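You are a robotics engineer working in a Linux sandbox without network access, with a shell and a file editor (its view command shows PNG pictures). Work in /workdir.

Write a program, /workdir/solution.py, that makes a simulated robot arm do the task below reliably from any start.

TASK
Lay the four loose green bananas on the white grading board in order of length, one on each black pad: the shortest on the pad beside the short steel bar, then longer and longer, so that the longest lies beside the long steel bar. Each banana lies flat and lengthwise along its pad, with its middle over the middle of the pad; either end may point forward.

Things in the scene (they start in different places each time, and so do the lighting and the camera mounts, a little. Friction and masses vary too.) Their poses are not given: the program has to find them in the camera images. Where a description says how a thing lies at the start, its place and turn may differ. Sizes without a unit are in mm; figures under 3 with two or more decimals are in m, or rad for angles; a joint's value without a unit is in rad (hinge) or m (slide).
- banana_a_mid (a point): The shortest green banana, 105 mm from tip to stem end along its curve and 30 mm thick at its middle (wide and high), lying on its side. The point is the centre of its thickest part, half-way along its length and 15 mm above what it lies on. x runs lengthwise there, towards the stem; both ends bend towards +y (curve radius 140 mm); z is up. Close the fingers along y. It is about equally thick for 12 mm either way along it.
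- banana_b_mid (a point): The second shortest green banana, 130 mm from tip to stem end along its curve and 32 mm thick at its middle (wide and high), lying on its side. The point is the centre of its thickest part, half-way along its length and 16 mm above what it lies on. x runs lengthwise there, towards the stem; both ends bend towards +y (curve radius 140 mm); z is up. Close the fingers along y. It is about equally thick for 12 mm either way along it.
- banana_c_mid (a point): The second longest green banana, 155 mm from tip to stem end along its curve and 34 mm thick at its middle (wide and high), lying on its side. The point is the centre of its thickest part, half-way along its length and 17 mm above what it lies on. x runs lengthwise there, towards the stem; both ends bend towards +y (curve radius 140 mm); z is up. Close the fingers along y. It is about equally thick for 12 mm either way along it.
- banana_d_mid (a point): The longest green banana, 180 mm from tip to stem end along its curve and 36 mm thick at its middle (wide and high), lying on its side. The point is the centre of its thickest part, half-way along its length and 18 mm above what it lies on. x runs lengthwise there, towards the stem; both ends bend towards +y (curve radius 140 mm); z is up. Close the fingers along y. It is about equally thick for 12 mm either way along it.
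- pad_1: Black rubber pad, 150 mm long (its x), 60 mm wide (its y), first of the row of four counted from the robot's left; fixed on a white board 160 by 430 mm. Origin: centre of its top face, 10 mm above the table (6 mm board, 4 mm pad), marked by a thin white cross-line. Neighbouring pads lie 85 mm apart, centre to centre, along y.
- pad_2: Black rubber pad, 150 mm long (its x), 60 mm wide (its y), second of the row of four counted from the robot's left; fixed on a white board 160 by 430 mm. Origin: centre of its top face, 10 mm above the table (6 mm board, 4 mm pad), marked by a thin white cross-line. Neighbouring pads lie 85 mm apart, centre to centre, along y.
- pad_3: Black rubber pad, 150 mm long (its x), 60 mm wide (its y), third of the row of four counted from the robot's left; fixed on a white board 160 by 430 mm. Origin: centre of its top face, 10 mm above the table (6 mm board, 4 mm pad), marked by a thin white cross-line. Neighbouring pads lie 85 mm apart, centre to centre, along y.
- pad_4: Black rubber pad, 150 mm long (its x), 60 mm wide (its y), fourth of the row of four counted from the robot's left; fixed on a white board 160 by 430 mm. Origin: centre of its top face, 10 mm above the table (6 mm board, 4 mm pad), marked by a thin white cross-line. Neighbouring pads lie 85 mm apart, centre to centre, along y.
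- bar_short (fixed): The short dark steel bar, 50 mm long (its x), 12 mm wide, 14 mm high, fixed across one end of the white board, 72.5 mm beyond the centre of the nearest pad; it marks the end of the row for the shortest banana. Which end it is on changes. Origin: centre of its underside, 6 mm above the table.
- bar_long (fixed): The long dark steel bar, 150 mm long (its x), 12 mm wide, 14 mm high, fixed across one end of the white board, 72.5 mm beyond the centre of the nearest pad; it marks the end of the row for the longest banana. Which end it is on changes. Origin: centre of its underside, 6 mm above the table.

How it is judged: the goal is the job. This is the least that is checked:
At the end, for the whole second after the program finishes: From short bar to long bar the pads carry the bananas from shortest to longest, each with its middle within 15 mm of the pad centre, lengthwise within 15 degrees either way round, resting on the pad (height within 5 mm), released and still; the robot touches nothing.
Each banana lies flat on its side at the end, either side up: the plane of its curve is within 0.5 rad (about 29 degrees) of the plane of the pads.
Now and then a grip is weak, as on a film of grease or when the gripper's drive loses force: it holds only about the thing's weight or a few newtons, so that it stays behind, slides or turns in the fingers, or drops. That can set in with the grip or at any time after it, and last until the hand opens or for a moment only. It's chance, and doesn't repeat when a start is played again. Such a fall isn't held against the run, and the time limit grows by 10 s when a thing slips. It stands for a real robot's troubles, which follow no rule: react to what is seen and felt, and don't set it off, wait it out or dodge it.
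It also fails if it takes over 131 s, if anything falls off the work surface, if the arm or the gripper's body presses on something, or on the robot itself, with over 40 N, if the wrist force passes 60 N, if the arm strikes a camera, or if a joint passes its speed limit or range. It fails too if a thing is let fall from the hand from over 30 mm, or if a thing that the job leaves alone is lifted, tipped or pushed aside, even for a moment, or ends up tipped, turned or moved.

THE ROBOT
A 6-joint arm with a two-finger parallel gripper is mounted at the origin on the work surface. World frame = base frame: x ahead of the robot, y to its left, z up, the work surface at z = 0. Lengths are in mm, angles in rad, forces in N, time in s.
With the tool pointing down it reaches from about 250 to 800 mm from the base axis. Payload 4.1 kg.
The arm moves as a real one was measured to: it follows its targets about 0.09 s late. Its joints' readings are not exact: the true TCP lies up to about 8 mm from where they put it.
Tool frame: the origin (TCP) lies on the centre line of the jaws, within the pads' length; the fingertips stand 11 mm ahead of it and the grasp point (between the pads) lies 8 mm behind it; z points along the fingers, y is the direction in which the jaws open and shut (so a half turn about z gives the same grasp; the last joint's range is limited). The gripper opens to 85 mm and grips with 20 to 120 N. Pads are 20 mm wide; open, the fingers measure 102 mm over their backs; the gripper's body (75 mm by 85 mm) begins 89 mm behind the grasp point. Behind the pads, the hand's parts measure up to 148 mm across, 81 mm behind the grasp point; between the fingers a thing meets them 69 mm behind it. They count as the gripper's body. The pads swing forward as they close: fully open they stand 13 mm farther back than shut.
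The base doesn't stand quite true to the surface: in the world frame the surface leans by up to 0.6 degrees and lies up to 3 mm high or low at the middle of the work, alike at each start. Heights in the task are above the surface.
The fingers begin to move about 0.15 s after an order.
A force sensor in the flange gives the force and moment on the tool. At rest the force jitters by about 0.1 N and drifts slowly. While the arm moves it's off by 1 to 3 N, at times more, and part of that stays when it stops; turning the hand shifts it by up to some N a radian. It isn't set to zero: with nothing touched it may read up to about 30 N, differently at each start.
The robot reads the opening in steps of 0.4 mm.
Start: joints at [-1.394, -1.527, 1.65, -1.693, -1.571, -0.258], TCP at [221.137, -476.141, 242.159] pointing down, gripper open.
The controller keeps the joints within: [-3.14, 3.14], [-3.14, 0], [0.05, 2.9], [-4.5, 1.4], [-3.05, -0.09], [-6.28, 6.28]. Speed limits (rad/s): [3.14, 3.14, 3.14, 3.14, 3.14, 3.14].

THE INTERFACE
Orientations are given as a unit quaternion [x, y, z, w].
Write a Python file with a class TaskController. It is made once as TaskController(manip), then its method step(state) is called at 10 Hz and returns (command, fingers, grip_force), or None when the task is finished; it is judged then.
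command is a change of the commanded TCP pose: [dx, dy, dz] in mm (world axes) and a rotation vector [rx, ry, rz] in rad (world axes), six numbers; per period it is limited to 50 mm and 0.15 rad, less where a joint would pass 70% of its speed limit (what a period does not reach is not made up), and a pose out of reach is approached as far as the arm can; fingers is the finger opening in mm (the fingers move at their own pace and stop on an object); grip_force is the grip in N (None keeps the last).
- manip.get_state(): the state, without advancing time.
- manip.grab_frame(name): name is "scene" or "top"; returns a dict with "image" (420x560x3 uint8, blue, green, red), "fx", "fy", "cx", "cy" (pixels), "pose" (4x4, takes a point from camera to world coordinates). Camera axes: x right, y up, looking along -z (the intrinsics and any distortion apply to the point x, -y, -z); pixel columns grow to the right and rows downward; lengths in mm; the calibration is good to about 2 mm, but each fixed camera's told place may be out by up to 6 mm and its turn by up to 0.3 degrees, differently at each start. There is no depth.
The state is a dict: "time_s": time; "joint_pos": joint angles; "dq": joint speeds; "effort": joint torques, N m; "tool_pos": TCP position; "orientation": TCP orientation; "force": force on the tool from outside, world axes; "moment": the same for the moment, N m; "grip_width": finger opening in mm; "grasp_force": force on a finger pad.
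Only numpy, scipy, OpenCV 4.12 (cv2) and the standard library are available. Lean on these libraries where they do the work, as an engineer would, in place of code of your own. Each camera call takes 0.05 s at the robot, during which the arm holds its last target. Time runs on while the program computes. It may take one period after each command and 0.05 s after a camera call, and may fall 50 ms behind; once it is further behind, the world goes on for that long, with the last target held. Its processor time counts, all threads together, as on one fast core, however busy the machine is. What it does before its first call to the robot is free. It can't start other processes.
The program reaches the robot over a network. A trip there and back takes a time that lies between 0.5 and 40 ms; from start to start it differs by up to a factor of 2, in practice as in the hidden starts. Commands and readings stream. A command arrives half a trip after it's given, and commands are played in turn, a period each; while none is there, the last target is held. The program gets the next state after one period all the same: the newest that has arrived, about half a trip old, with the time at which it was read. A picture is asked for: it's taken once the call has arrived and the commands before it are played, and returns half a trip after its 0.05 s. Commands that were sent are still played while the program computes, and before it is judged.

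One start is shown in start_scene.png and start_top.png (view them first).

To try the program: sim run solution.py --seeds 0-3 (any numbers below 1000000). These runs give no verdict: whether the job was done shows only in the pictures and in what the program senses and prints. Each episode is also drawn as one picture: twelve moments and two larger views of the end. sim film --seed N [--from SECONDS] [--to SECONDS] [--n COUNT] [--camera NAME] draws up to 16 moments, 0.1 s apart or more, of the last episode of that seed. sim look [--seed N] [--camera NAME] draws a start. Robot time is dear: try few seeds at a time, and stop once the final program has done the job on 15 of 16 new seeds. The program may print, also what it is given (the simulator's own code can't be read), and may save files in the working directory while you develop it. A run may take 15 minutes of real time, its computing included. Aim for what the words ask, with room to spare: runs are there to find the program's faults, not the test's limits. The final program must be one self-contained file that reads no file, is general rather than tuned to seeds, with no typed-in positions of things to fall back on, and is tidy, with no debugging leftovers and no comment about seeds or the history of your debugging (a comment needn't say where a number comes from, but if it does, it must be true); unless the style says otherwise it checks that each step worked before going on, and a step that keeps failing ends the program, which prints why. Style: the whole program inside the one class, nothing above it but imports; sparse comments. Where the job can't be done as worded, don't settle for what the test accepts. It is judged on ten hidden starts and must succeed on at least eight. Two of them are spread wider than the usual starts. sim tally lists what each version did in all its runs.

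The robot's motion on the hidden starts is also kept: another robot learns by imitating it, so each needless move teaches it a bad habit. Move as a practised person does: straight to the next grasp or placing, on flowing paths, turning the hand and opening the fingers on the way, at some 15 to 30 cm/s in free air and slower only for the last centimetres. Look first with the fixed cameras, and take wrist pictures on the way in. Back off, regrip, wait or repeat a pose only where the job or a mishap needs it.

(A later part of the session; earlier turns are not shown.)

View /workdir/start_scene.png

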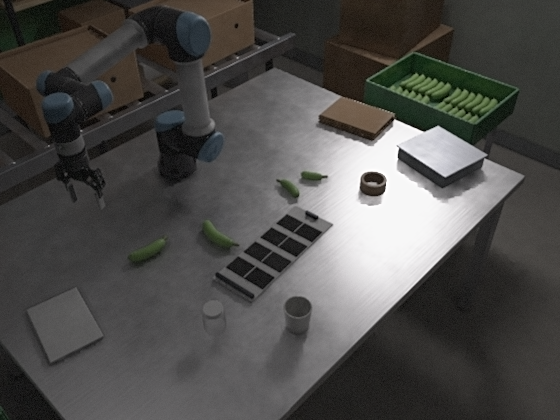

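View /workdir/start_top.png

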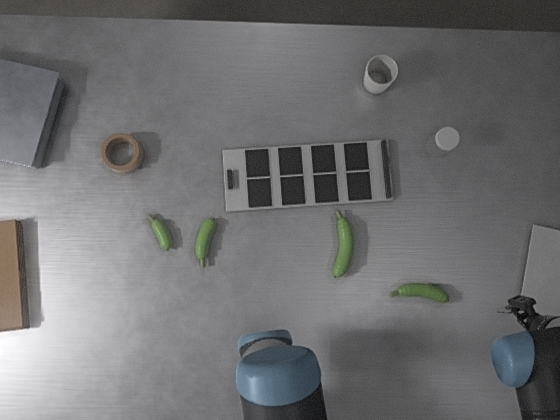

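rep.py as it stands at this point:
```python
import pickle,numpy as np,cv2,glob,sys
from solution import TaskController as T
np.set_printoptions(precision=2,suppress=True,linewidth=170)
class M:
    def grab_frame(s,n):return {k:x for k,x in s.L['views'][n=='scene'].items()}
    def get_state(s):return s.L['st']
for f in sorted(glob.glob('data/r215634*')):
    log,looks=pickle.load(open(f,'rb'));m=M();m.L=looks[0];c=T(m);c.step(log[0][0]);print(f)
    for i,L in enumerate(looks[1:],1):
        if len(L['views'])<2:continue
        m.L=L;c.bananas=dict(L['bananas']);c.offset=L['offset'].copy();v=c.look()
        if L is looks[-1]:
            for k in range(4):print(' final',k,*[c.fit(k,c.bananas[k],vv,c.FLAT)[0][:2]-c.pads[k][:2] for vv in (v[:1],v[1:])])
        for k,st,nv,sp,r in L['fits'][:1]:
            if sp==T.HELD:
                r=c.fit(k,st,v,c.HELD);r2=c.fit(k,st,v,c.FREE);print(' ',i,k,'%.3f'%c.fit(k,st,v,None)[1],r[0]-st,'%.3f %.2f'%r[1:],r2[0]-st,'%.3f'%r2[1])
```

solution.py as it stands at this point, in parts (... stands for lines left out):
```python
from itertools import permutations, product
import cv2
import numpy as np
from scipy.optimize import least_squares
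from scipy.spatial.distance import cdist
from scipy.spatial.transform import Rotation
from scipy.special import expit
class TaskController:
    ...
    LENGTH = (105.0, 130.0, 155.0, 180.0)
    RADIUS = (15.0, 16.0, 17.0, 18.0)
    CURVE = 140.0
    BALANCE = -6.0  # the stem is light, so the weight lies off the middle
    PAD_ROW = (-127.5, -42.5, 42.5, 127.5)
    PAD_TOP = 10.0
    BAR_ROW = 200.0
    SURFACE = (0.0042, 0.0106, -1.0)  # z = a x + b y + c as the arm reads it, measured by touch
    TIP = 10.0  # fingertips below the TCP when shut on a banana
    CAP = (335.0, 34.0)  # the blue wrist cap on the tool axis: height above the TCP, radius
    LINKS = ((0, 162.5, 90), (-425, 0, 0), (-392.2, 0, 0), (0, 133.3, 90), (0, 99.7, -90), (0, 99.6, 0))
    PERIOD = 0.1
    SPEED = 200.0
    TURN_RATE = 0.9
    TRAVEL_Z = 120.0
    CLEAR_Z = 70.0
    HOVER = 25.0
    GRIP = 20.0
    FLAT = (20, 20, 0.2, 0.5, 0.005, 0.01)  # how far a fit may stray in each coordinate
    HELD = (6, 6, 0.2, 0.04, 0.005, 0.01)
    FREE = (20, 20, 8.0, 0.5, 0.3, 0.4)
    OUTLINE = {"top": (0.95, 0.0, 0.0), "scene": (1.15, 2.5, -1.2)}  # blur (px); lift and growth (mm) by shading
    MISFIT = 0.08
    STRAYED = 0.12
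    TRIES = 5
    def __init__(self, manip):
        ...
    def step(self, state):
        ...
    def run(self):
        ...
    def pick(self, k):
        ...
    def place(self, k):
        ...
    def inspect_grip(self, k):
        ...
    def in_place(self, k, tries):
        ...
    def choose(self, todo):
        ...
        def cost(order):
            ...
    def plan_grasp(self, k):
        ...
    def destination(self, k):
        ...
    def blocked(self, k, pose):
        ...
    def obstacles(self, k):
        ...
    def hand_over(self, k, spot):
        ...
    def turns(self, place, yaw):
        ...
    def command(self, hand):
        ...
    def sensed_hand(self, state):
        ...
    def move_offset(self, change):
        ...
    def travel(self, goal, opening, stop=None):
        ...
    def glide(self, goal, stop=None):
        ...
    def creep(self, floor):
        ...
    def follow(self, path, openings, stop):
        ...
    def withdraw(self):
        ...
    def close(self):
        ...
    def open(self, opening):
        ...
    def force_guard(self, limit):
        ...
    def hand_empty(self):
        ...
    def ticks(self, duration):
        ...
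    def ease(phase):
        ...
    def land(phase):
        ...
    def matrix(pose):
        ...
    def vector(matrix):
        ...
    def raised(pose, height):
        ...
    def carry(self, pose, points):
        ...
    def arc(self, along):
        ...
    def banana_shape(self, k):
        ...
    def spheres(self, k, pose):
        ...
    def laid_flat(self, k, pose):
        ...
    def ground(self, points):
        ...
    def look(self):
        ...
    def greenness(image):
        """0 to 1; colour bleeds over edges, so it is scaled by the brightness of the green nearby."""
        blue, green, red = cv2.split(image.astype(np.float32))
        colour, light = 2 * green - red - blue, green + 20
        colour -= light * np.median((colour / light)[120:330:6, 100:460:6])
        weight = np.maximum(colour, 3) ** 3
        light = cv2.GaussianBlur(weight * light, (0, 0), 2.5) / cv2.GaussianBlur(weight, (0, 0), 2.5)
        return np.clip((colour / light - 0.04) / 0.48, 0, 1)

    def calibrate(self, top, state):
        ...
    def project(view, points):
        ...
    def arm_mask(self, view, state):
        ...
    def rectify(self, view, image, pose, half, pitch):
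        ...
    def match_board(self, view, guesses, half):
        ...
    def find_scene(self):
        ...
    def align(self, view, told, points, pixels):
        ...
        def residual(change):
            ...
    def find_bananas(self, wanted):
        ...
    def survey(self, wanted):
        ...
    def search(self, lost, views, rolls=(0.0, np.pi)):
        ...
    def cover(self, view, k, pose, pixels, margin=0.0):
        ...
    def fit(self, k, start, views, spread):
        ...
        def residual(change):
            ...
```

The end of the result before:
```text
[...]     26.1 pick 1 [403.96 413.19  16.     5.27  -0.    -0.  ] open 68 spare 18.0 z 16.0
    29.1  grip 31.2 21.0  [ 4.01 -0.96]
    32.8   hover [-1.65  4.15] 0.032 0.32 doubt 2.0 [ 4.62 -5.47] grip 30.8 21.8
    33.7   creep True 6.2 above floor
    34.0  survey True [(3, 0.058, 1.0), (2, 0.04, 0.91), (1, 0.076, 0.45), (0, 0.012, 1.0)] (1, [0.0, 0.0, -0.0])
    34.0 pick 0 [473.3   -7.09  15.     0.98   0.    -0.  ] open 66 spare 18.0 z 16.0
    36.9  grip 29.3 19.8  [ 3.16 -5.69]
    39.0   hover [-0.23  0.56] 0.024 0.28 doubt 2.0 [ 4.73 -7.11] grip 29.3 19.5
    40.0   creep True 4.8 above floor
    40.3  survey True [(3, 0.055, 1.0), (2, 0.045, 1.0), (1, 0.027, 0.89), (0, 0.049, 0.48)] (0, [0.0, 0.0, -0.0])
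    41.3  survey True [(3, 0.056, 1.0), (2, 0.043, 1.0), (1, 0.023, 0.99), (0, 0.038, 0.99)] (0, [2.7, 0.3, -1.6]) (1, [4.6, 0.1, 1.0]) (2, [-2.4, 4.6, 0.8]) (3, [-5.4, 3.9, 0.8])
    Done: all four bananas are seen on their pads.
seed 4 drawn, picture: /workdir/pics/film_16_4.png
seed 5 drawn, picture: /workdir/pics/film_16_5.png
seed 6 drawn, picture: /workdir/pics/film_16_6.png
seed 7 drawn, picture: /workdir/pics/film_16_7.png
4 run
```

```bash
cd /workdir; cat > t6.py <<'E'
import pickle,numpy as np,cv2,glob,sys
from solution import TaskController as T
rows=[]
for a in sys.argv[1:]:
    f,i=a.split(',');log,looks=pickle.load(open(glob.glob('data/r*%s*'%f)[0],'rb'));v=looks[int(i)]['views'][1]
    im=v['image'];g=np.dstack([np.uint8(255*T.greenness(im))]*3)
    rows.append(cv2.resize(np.hstack([im[130:330,110:410],g[130:330,110:410]]),None,fx=3,fy=3))
cv2.imwrite('m.png',np.vstack(rows))
E
python3 t6.py 15745,2 15750,2 15742,6
```

View /workdir/m.png

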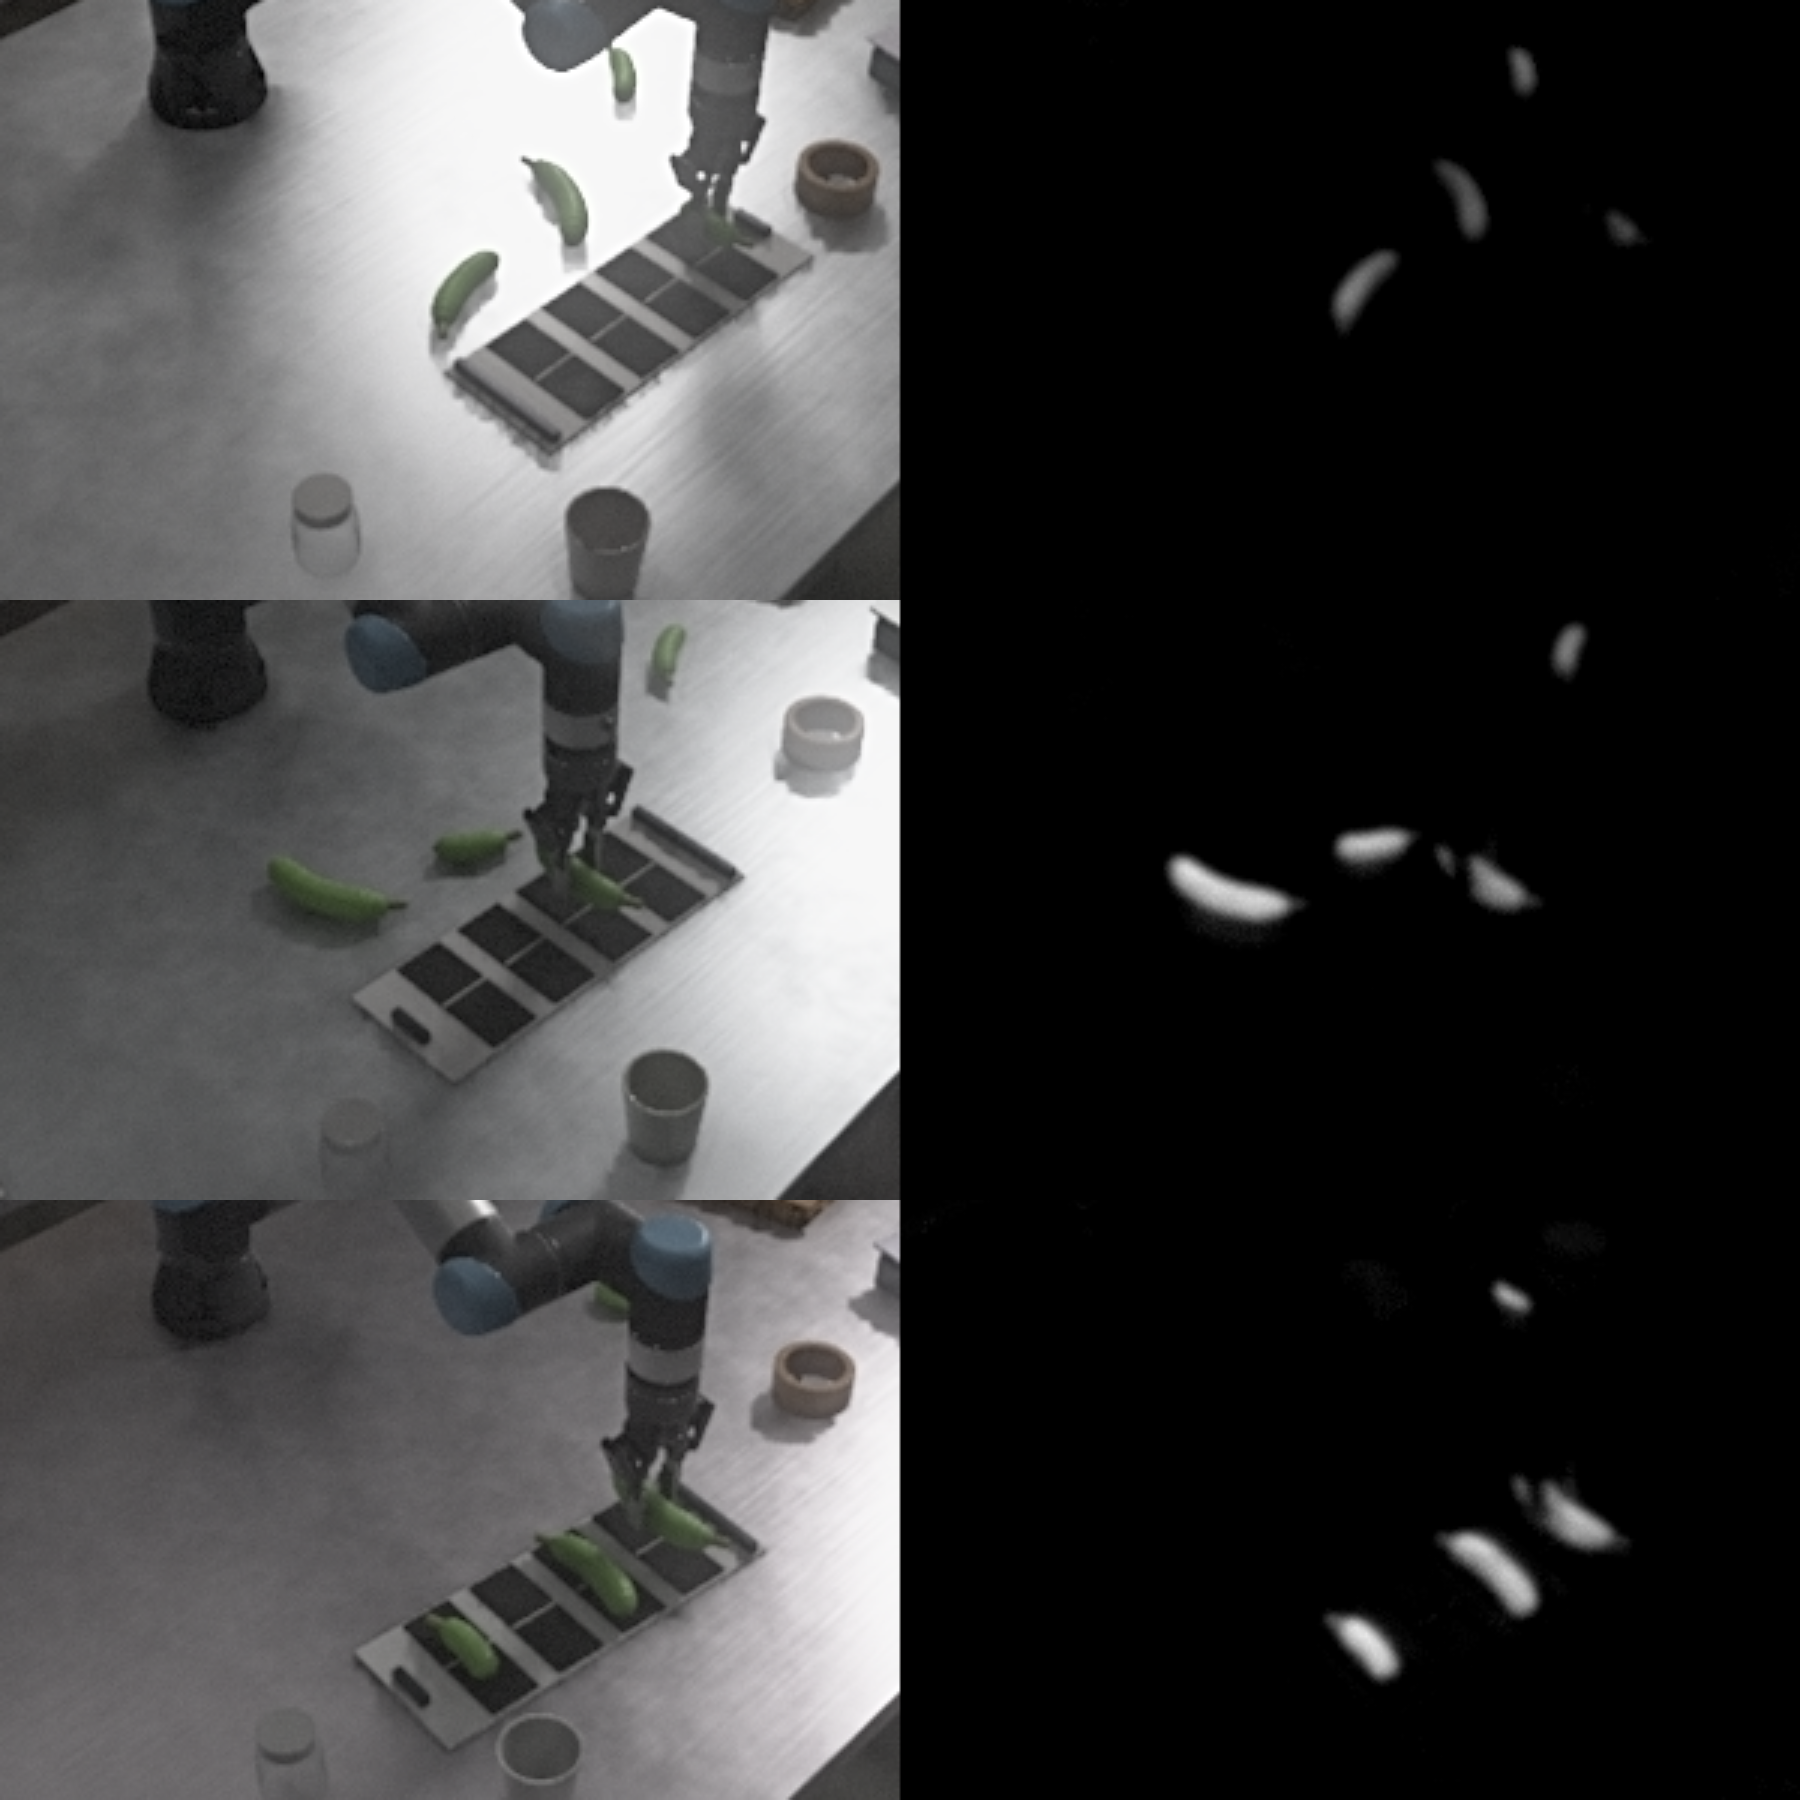

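```bash
cd /workdir; python3 - <<'E'
s=open('solution.py').read()
s=s.replace('''        return np.clip((colour / light - 0.04) / 0.48, 0, 1)
''','''        tint = colour / light - 0.02
        peak = cv2.dilate(cv2.blur(tint, (3, 3)), np.ones((19, 19), np.uint8))
        return np.clip(tint / np.maximum(0.93 * peak, 0.13), 0, 1)
''').replace('''"""0 to 1; colour bleeds over edges, so it is scaled by the brightness of the green nearby."""''','''"""0 to 1, scaled by the green nearby, since colour bleeds over edges and glare pales it."""''')
open('solution.py','w').write(s)
E
cat > rep.py <<'E'
import pickle,numpy as np,cv2,glob,sys
from solution import TaskController as T
np.set_printoptions(precision=1,suppress=True,linewidth=170)
class M:
    def grab_frame(s,n):return {k:x for k,x in s.L['views'][n=='scene'].items()}
    def get_state(s):return s.L['st']
for f in sorted(glob.glob('data/r215858*'))+['data/r215634_8026.pkl']:
    log,looks=pickle.load(open(f,'rb'));m=M();m.L=looks[0];c=T(m);c.step(log[0][0]);print(f)
    def both(v):
        for k in range(4):
            a,b=[c.fit(k,c.bananas[k],vv,c.FLAT) for vv in (v[:1],v[1:])];print('  ',k,'%.3f %.2f|%.3f %.2f'%(a[1:]+b[1:]),b[0][:2]-a[0][:2],end='')
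        print()
    both(c.look())
    for i,L in enumerate(looks[1:],1):
        if len(L['views'])<2:continue
        m.L=L;c.bananas=dict(L['bananas']);c.offset=L['offset'].copy();c.hand[2]=500;v=c.look()
        if L is looks[-1]:both(v)
        for k,st,nv,sp,r in L['fits'][:1]:
            if sp==T.HELD:
                r=c.fit(k,st,v,c.HELD);print('    hover',i,k,(r[0]-st)[:2],'%.3f %.2f'%r[1:])
E
python3 rep.py; python3 t6.py 15745,2 15750,2 15742,6
```

View /workdir/m.png

```text
data/r215858_15742.pkl
   0 0.006 1.00|0.025 1.00 [0.3 0. ]   1 0.003 1.00|0.019 1.00 [-0.3 -0.5]   2 0.006 1.00|0.026 1.00 [-0.3  0.6]   3 0.007 1.00|0.015 0.99 [0.5 0.8]
    hover 2 0 [1.1 3.6] 0.028 0.53
    hover 4 2 [-1.1  0.5] 0.014 0.58
    hover 6 3 [-4.3 -1.4] 0.013 0.53
    hover 8 1 [4.1 0.1] 0.033 0.56
   0 0.000 0.00|0.038 1.00 [-4.9  1.8]   1 0.000 0.00|0.035 1.00 [3.1 0.2]   2 0.014 0.75|0.025 0.96 [-2.  1.]   3 0.025 1.00|0.010 1.00 [-0.7  1.2]
data/r215858_15744.pkl
   0 0.004 1.00|0.028 1.00 [0.1 0.4]   1 0.004 1.00|0.015 1.00 [0.2 0.6]   2 0.005 1.00|0.017 1.00 [0.3 0.5]   3 0.006 1.00|0.007 1.00 [ 0.3 -0.1]
    hover 2 3 [-2.8  5.2] 0.036 0.52
    hover 4 1 [-2.2 -1.1] 0.030 0.59
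    hover 6 0 [-1.5 -1.5] 0.054 0.54
    hover 8 2 [-1.6 -0.3] 0.013 0.63
   0 0.014 1.00|0.015 1.00 [-1.4 -0.3]   1 0.004 0.85|0.010 0.97 [-1.9 -0.1]   2 0.021 0.07|0.012 1.01 [14.6  2.9]   3 0.011 0.20|0.010 1.00 [-1.1  1.8]
data/r215858_15745.pkl
   0 0.004 1.00|0.007 1.00 [0.1 0.4]   1 0.003 1.00|0.041 1.00 [-3.2  1.9]   2 0.005 1.00|0.030 0.99 [-0.  -0.4]   3 0.009 1.00|0.057 0.99 [-0.2  0.7]
    hover 2 0 [-0.5  2.5] 0.016 0.47
    hover 6 1 [-1.7  4.4] 0.033 0.48
   0 0.014 1.00|0.010 0.99 [-2.7  2.1]   1 0.009 1.00|0.016 0.99 [-0.2  2.4]   2 0.005 1.00|0.029 0.99 [-0.2 -0.4]   3 0.017 1.00|0.223 0.96 [10.8 -3.6]
data/r215858_15750.pkl
   0 0.004 1.00|0.015 1.00 [0.2 0.6]   1 0.004 1.00|0.016 1.00 [-1.   1.6]   2 0.004 1.00|0.006 1.00 [0.8 0.2]   3 0.006 1.00|0.018 1.00 [0.4 0.2]
    hover 2 2 [-3.2  4.8] 0.016 0.56
    hover 6 3 [-6.4  3.7] 0.019 0.59
    hover 10 1 [5.1 3.7] 0.018 0.50
    hover 12 0 [6.  0.1] 0.019 0.54
   0 0.000 0.00|0.013 1.01 [3.5 0.6]   1 0.005 0.92|0.007 1.00 [-0.5  0.8]   2 0.008 1.00|0.010 1.00 [-0.4  1.8]   3 0.009 1.00|0.017 1.00 [-1.7  1.8]
data/r215634_8026.pkl
   0 0.004 1.00|0.016 1.00 [ 0.3 -0.2]   1 0.003 1.00|0.007 1.00 [ 0.3 -0.6]   2 0.003 1.00|0.019 0.99 [-0.3  0.8]   3 0.005 1.00|0.006 1.00 [0.8 0.4]
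    hover 2 3 [-1.9  2.7] 0.042 0.72
    hover 4 3 [2.7 2.4] 0.038 0.72
    hover 6 3 [4.3 2.4] 0.039 0.71
    hover 8 2 [1.6 2.5] 0.028 0.59
    hover 10 2 [5.7 2.2] 0.029 0.60
    hover 12 1 [-1.1  2.8] 0.031 0.56
    hover 14 1 [5.8 3.5] 0.028 0.57
    hover 16 0 [2.7 2.3] 0.051 0.52
   0 0.027 1.00|0.023 1.01 [-1.5  0.5]   1 0.019 1.00|0.019 1.01 [1.3 0.2]   2 0.019 1.00|0.015 1.00 [1.  0.1]   3 0.017 1.00|0.012 1.00 [-0.1 -0.5]
```

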